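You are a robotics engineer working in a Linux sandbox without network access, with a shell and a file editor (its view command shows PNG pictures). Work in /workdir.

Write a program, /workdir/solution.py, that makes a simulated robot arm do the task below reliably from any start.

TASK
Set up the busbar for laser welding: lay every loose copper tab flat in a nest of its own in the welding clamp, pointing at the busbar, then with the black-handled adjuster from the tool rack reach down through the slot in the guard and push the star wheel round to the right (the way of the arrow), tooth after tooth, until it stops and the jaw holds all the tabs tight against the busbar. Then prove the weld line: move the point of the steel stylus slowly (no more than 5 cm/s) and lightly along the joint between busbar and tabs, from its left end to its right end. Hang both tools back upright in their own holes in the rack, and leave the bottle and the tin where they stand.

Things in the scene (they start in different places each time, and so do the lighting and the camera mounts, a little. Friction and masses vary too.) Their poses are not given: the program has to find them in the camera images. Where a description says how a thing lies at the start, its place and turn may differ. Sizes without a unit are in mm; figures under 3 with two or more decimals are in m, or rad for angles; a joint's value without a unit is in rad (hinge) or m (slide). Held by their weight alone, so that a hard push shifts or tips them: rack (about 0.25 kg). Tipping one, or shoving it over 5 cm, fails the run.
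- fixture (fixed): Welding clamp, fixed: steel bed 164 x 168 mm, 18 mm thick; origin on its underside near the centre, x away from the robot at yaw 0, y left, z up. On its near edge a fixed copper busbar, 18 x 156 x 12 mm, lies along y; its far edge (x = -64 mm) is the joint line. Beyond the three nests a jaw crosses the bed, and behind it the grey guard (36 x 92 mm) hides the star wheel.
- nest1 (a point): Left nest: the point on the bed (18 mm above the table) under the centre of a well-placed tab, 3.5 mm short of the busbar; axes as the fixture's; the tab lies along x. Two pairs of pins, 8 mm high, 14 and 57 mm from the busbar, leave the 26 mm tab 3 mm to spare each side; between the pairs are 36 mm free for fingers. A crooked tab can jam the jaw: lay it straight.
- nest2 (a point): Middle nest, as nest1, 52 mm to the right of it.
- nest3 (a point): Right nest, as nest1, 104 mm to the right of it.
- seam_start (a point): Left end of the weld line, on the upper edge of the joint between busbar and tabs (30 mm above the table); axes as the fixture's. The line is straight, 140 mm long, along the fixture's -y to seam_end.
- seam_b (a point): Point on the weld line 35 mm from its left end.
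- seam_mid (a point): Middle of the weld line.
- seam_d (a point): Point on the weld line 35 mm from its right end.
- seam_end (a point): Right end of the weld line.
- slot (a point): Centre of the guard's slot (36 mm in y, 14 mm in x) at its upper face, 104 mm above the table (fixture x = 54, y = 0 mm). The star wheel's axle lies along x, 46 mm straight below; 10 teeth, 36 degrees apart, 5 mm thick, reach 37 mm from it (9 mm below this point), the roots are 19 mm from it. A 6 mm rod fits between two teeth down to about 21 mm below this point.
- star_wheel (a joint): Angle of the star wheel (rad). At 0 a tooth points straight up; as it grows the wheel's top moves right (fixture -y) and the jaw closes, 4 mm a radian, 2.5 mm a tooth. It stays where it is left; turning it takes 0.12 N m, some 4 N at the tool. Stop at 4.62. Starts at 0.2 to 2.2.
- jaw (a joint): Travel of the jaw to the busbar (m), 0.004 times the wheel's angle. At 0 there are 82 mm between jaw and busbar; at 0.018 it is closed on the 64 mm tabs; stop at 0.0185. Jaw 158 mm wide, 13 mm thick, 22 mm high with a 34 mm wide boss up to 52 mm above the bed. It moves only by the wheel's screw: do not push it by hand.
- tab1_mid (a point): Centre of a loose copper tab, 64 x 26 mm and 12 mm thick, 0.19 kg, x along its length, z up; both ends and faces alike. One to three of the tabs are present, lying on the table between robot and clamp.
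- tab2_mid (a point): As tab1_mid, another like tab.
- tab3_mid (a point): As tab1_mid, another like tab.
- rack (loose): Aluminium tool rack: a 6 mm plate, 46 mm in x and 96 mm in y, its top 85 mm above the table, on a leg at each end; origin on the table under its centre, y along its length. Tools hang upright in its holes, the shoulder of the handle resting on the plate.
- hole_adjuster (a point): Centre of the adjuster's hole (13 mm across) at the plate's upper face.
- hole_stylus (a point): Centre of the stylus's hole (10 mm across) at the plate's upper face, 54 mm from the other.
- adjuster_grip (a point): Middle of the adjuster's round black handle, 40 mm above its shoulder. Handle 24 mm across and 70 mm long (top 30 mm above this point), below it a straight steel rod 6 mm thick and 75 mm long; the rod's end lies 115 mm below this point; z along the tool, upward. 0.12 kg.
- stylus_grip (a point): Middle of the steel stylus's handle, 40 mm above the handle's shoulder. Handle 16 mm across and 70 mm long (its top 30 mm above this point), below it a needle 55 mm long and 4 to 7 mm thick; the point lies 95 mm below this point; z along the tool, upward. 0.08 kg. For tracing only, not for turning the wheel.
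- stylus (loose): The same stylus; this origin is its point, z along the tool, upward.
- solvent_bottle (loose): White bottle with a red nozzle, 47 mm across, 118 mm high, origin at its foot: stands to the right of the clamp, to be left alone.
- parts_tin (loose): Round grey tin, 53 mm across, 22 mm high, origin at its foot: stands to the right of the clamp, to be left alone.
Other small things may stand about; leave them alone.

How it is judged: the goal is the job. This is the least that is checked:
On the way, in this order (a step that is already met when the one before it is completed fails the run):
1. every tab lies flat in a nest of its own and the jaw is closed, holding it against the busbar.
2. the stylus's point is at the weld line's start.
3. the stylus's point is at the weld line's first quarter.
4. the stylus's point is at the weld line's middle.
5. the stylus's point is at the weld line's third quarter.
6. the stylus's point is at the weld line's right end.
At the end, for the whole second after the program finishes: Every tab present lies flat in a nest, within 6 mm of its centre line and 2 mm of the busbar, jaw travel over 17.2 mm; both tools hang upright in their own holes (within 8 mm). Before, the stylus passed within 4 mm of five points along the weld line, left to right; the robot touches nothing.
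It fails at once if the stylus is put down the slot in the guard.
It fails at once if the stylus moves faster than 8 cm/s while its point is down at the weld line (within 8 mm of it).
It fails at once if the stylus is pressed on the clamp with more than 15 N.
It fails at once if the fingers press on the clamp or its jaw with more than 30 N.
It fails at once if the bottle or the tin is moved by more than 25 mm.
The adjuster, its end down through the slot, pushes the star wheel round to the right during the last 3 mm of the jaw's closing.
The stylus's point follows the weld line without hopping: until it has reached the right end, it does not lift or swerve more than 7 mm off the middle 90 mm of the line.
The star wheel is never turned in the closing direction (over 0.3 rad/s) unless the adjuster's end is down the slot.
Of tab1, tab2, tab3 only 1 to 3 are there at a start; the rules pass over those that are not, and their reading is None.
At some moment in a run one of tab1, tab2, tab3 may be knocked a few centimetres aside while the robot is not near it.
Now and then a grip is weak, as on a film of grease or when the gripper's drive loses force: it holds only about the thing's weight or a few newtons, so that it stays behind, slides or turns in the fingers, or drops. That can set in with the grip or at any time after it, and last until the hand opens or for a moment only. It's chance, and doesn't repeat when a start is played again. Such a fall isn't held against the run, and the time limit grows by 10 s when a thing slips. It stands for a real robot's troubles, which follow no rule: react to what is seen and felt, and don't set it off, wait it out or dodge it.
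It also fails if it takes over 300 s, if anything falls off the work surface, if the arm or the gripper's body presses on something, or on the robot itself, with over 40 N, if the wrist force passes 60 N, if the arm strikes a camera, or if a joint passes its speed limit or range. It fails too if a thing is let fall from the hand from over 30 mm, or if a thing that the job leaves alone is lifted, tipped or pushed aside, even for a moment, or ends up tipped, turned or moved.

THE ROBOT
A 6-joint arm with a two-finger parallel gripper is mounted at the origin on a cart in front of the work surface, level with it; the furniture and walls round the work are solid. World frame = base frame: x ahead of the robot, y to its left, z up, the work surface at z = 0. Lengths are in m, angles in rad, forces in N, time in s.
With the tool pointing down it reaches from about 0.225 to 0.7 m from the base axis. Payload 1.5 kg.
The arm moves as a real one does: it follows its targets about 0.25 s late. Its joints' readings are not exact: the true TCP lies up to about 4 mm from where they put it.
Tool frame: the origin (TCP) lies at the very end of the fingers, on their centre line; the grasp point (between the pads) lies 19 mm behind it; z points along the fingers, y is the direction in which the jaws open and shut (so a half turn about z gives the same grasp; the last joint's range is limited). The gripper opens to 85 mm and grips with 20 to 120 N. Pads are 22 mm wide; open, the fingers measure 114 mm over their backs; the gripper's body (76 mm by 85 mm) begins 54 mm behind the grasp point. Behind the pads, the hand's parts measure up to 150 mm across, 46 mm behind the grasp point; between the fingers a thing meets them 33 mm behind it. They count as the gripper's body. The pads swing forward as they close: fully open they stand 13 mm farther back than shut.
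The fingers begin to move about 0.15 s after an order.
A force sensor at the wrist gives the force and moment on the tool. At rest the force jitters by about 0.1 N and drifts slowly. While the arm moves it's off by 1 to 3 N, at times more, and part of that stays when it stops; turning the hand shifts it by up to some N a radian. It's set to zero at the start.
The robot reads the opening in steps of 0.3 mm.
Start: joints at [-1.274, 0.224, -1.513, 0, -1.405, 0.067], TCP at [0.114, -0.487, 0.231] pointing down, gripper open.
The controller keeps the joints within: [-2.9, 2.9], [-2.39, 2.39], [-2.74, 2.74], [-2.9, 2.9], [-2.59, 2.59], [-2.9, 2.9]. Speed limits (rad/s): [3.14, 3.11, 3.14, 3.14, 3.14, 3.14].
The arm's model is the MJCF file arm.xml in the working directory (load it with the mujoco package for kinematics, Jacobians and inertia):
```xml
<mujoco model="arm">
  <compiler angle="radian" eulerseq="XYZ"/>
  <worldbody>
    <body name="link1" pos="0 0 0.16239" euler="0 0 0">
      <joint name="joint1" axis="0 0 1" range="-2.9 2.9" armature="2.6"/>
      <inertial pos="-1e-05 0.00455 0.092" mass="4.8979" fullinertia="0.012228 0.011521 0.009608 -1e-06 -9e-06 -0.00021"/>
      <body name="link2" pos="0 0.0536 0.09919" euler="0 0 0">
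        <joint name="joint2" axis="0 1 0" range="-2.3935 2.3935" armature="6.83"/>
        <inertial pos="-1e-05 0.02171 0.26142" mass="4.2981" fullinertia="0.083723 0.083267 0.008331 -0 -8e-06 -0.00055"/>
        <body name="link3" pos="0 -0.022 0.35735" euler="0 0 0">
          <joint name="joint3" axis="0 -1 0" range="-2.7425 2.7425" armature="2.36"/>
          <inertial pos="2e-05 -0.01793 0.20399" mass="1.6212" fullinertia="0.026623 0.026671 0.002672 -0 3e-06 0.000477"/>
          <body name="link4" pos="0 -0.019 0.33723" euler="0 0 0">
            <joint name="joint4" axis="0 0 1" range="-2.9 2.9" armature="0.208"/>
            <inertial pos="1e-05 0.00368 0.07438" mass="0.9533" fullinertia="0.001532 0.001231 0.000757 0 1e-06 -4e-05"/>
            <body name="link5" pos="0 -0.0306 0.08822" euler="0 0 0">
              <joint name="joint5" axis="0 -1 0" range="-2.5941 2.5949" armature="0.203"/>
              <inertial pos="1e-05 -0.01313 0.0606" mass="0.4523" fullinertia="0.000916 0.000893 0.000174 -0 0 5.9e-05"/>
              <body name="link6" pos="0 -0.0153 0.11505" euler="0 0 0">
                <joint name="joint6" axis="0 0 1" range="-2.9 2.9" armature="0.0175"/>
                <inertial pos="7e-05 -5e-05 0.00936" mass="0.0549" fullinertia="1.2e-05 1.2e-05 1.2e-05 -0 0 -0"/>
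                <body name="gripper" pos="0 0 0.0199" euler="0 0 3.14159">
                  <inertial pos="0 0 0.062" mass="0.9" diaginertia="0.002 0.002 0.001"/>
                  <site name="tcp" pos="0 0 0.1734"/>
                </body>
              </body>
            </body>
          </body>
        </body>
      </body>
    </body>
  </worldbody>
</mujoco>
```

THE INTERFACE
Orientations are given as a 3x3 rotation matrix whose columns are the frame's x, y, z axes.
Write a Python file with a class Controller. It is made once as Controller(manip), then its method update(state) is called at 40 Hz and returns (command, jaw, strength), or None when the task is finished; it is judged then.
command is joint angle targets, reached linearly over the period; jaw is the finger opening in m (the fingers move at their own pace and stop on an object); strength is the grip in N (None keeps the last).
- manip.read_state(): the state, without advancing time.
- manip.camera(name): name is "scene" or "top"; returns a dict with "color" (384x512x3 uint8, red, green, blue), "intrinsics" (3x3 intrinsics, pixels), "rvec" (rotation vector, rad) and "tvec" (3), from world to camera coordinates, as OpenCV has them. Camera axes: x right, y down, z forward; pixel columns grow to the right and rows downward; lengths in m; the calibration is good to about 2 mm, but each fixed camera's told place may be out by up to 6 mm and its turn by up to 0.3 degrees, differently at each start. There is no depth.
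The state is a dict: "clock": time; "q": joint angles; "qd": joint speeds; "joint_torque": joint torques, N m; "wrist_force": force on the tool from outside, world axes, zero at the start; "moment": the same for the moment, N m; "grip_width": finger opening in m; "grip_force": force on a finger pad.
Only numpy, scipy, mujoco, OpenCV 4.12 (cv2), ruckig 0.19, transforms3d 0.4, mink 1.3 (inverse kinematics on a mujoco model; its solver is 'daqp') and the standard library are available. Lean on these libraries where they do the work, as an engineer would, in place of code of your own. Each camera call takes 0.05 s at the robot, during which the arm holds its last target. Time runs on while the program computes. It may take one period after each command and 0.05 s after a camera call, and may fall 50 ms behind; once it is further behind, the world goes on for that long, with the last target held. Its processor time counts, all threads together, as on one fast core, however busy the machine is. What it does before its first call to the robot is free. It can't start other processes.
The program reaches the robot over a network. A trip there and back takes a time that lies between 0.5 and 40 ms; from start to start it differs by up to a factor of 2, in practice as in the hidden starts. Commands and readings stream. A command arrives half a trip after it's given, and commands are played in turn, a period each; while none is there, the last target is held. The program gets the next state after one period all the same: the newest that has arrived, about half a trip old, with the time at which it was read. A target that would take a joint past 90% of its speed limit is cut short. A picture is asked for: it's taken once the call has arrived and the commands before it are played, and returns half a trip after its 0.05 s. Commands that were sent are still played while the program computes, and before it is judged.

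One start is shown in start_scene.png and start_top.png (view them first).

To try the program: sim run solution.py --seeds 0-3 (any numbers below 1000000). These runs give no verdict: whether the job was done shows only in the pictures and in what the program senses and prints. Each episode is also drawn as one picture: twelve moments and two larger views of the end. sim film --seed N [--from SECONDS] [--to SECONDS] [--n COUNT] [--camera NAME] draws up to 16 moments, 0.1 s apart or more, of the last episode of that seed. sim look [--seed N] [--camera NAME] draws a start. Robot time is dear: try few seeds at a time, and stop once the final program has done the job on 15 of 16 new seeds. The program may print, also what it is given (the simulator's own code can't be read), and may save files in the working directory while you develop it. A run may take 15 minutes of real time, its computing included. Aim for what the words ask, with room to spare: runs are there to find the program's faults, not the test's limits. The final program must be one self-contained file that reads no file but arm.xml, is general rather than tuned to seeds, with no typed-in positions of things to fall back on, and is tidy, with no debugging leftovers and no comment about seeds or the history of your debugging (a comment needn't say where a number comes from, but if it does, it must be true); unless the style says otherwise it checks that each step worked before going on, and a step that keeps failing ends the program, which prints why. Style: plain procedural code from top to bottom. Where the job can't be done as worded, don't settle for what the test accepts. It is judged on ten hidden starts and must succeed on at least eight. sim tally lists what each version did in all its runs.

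View /workdir/start_scene.png

View /workdir/start_top.png

```bash
cd /workdir; ls -la; cat arm.xml; sim --help; nproc; python -V; pip list 2>/dev/null
```

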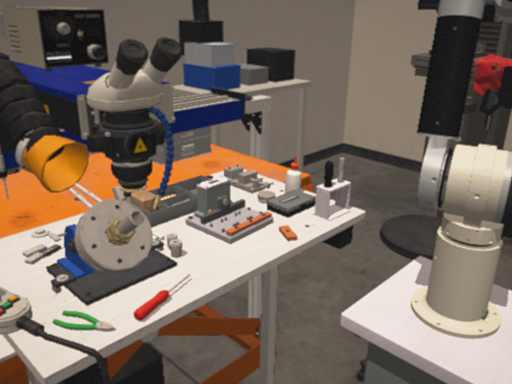

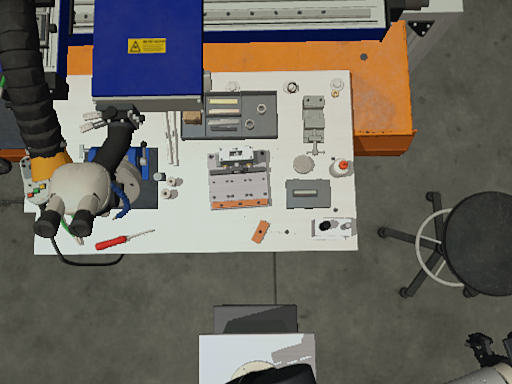

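```text
total 568
drwxr-xr-x  3 agent agent   4096 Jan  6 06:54 .
drwxr-xr-x 23 root  root    4096 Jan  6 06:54 ..
-rw-r--r--  1 agent agent   2072 Jan  1  1970 arm.xml
drwxr-xr-x  2 agent agent   4096 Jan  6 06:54 pics
-rw-r--r--  1 agent agent 304580 Jan  1  1970 start_scene.png
-rw-r--r--  1 agent agent 257914 Jan  1  1970 start_top.png
<mujoco model="arm">
  <compiler angle="radian" eulerseq="XYZ"/>
  <worldbody>
    <body name="link1" pos="0 0 0.16239" euler="0 0 0">
      <joint name="joint1" axis="0 0 1" range="-2.9 2.9" armature="2.6"/>
      <inertial pos="-1e-05 0.00455 0.092" mass="4.8979" fullinertia="0.012228 0.011521 0.009608 -1e-06 -9e-06 -0.00021"/>
      <body name="link2" pos="0 0.0536 0.09919" euler="0 0 0">
        <joint name="joint2" axis="0 1 0" range="-2.3935 2.3935" armature="6.83"/>
        <inertial pos="-1e-05 0.02171 0.26142" mass="4.2981" fullinertia="0.083723 0.083267 0.008331 -0 -8e-06 -0.00055"/>
        <body name="link3" pos="0 -0.022 0.35735" euler="0 0 0">
          <joint name="joint3" axis="0 -1 0" range="-2.7425 2.7425" armature="2.36"/>
          <inertial pos="2e-05 -0.01793 0.20399" mass="1.6212" fullinertia="0.026623 0.026671 0.002672 -0 3e-06 0.000477"/>
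          <body name="link4" pos="0 -0.019 0.33723" euler="0 0 0">
            <joint name="joint4" axis="0 0 1" range="-2.9 2.9" armature="0.208"/>
            <inertial pos="1e-05 0.00368 0.07438" mass="0.9533" fullinertia="0.001532 0.001231 0.000757 0 1e-06 -4e-05"/>
            <body name="link5" pos="0 -0.0306 0.08822" euler="0 0 0">
              <joint name="joint5" axis="0 -1 0" range="-2.5941 2.5949" armature="0.203"/>
              <inertial pos="1e-05 -0.01313 0.0606" mass="0.4523" fullinertia="0.000916 0.000893 0.000174 -0 0 5.9e-05"/>
              <body name="link6" pos="0 -0.0153 0.11505" euler="0 0 0">
                <joint name="joint6" axis="0 0 1" range="-2.9 2.9" armature="0.0175"/>
                <inertial pos="7e-05 -5e-05 0.00936" mass="0.0549" fullinertia="1.2e-05 1.2e-05 1.2e-05 -0 0 -0"/>
                <body name="gripper" pos="0 0 0.0199" euler="0 0 3.14159">
                  <inertial pos="0 0 0.062" mass="0.9" diaginertia="0.002 0.002 0.001"/>
                  <site name="tcp" pos="0 0 0.1734"/>
                </body>
              </body>
            </body>
          </body>
        </body>
      </body>
    </body>
  </worldbody>
</mujoco>usage: sim [-h] {run,look,film,tally} ...

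positional arguments:
  {run,look,film,tally}

options:
  -h, --help            show this help message and exit
4
Python 3.13.15
```

```bash
cd /workdir; for c in run look film tally; do sim $c --help; done; ls pics; which python python3; python -c "import matplotlib" ; python -c "import mujoco; print(mujoco.__version__)"; python -c "import PIL"
python -c "
import cv2
a=cv2.imread('start_top.png');print(a.shape)
cv2.imwrite('/tmp/a.png',cv2.resize(a[130:260,190:370],None,fx=7,fy=7,interpolation=cv2.INTER_CUBIC))
a=cv2.imread('start_scene.png')
cv2.imwrite('/tmp/b.png',cv2.resize(a[140:270,180:370],None,fx=7,fy=7,interpolation=cv2.INTER_CUBIC))
"
```

View /tmp/a.png

View /tmp/b.png

```text
usage: sim run [-h] [--seeds SEEDS] [--film] program

positional arguments:
  program

options:
  -h, --help     show this help message and exit
  --seeds SEEDS
  --film
usage: sim look [-h] [--seed SEED] [--camera CAMERA]

options:
  -h, --help       show this help message and exit
  --seed SEED
  --camera CAMERA
usage: sim film [-h] [--seed SEED] [--from START] [--to STOP] [--n N]
                [--camera CAMERA]

options:
  -h, --help       show this help message and exit
  --seed SEED
  --from START
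  --to STOP
  --n N
  --camera CAMERA
usage: sim tally [-h] [program]

positional arguments:
  program

options:
  -h, --help  show this help message and exit
/bin/python
/bin/python3
3.10.0
(384, 512, 3)
Traceback (most recent call last):
  File "<string>", line 1, in <module>
    import matplotlib
ModuleNotFoundError: No module named 'matplotlib'
```

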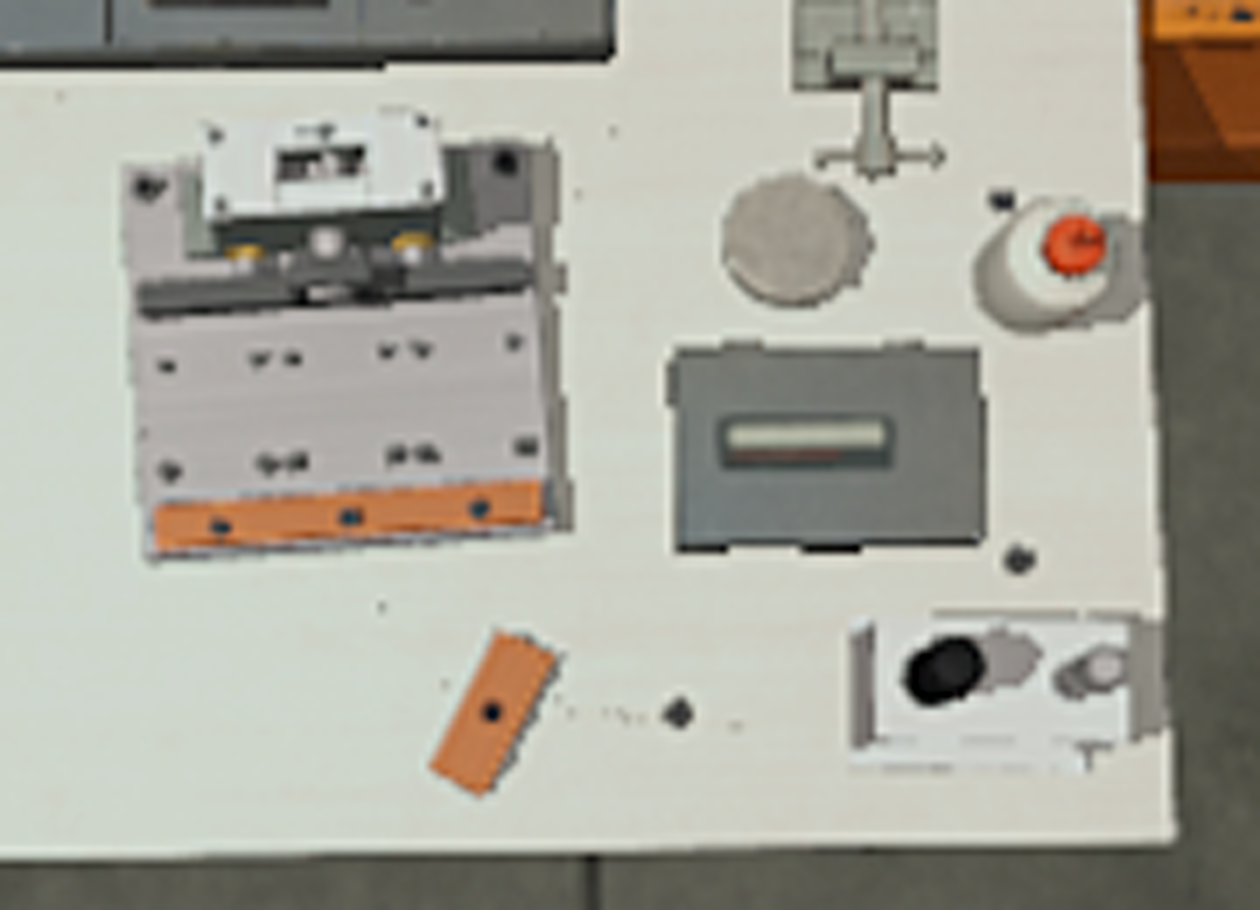

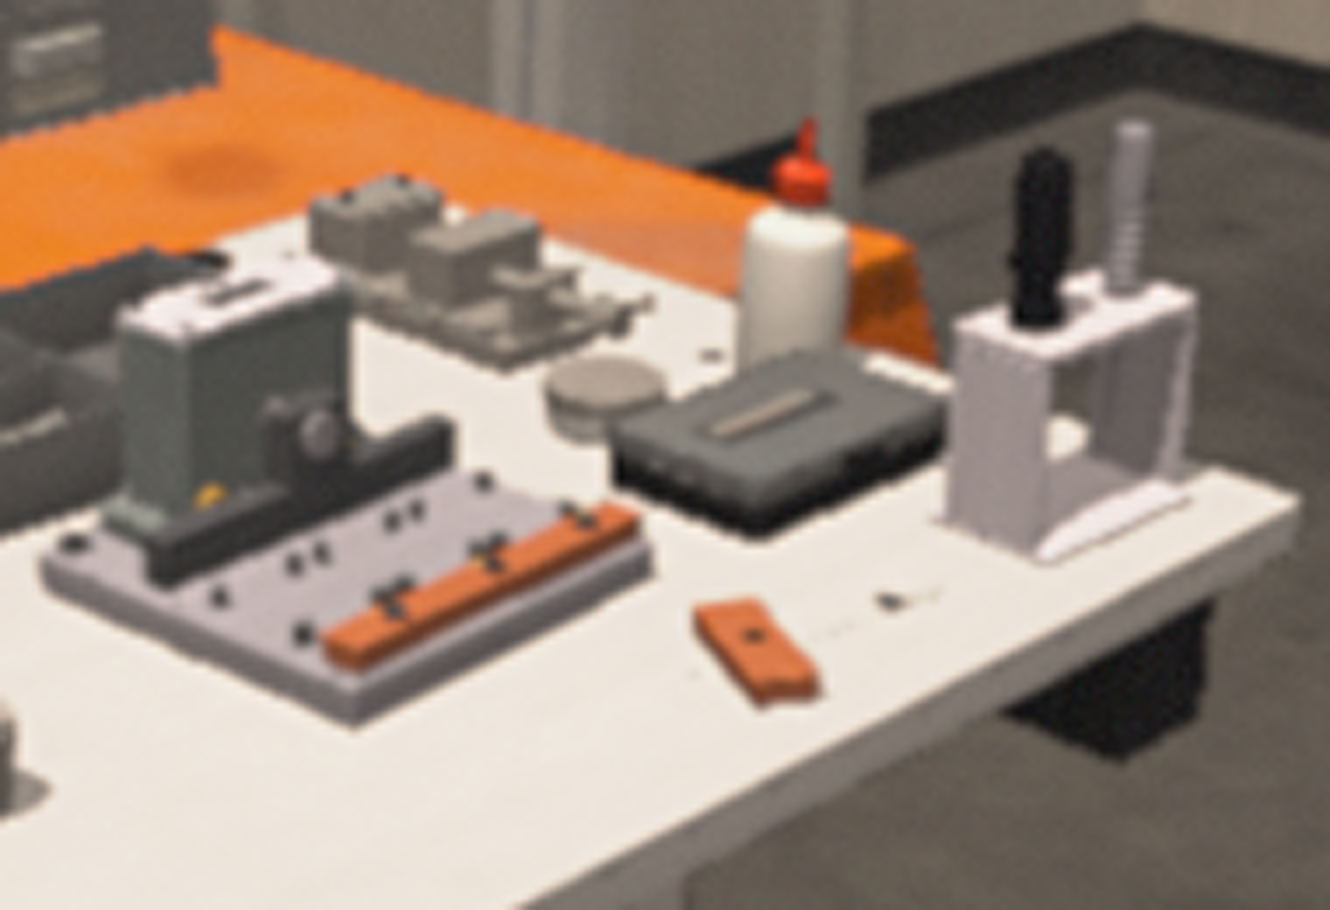

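```bash
cd /workdir; mkdir -p dev data; cat > dev/grab.py <<'E'
import numpy as np, pickle, time, os
class Controller:
    def __init__(s, manip):
        s.m=manip
        d={n:[manip.camera(n) for _ in range(3)] for n in ('top','scene')}
        d['state']=manip.read_state()
        k=len([f for f in os.listdir('/workdir/data') if f.startswith('g')])
        pickle.dump(d,open('/workdir/data/g%d_%d.pkl'%(time.time()*1000,os.getpid()),'wb'))
        print(d['state'])
        for n in ('top','scene'): print(n,{k:v for k,v in d[n][0].items() if k!='color'})
    def update(s,st): return None
E
time sim run dev/grab.py --seeds 0-1; ls data pics
```

```text
seed 0: ran (1.63 s)
  peaks (forces smoothed over 0.04 s; joint_speed as a share of its limit): {'wrist_N': 0.02, 'joint_speed': 0.0}
  printed:
    {'clock': 0.3333, 'q': array([-1.27439645e+00,  2.24331843e-01, -1.51387148e+00,  9.12391112e-05,
           -1.40460021e+00,  6.65951885e-02]), 'qd': array([ 2.38859229e-03, -2.64276816e-03, -3.24604851e-03,  8.48093759e-05,
            1.83626723e-04,  2.43149256e-03]), 'joint_torque': array([-2.09887623e-03, -2.76213166e+01,  1.27428485e+01, -5.34185606e-01,
           -1.72836910e-02,  2.00272890e-02]), 'wrist_force': array([-0.02281047,  0.07692341, -0.08117333]), 'moment': array([0.00348228, 0.00403683, 0.0026464 ]), 'grip_force': 0.0, 'grip_width': 0.08547}
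    top {'intrinsics': array([[501.82626356,   0.        , 246.75368739],
           [  0.        , 501.82626356, 186.89706961],
           [  0.        ,   0.        ,   1.        ]]), 'rvec': array([ 2.14235864, -2.13639195,  0.17275287]), 'tvec': array([0.02828535, 0.54800736, 1.32706554])}
    scene {'intrinsics': array([[476.63816446,   0.        , 250.13434404],
           [  0.        , 476.63816446, 189.29881197],
           [  0.        ,   0.        ,   1.        ]]), 'rvec': array([ 0.81970217, -2.13968045,  1.44139316]), 'tvec': array([0.37076507, 0.20501565, 0.88030411])}
seed 1: ran (1.63 s)
  peaks (forces smoothed over 0.04 s; joint_speed as a share of its limit): {'wrist_N': 0.02, 'joint_speed': 0.0}
  printed:
    {'clock': 0.3333, 'q': array([-1.27439984e+00,  2.24379251e-01, -1.51385691e+00,  1.32264040e-04,
           -1.40454151e+00,  6.66457317e-02]), 'qd': array([-4.19900506e-05,  8.44637148e-04, -2.24476710e-03,  9.11272423e-04,
           -2.97633576e-04,  4.72606677e-04]), 'joint_torque': array([ 5.62586795e-03, -2.75983644e+01,  1.25839930e+01, -5.58520493e-01,
           -5.14249145e-02, -2.24384138e-02]), 'wrist_force': array([ 0.03670047, -0.06289405, -0.08938714]), 'moment': array([-0.0046545 ,  0.00139355,  0.00283826]), 'grip_force': 0.0, 'grip_width': 0.08547}
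    top {'intrinsics': array([[501.82626356,   0.        , 246.75368739],
           [  0.        , 501.82626356, 186.89706961],
           [  0.        ,   0.        ,   1.        ]]), 'rvec': array([ 2.13373763, -2.17439807,  0.15106367]), 'tvec': array([0.02213249, 0.51399732, 1.33577766])}
    scene {'intrinsics': array([[476.63816446,   0.        , 250.13434404],
           [  0.        , 476.63816446, 189.29881197],
           [  0.        ,   0.        ,   1.        ]]), 'rvec': array([ 0.87212283, -2.12010583,  1.43594668]), 'tvec': array([0.41061567, 0.21583949, 0.87390827])}
2 run
data:
g1799218521270_966.pkl
g1799218521322_967.pkl

pics:

real	0m17.143s
user	0m0.037s
sys	0m0.004s
```

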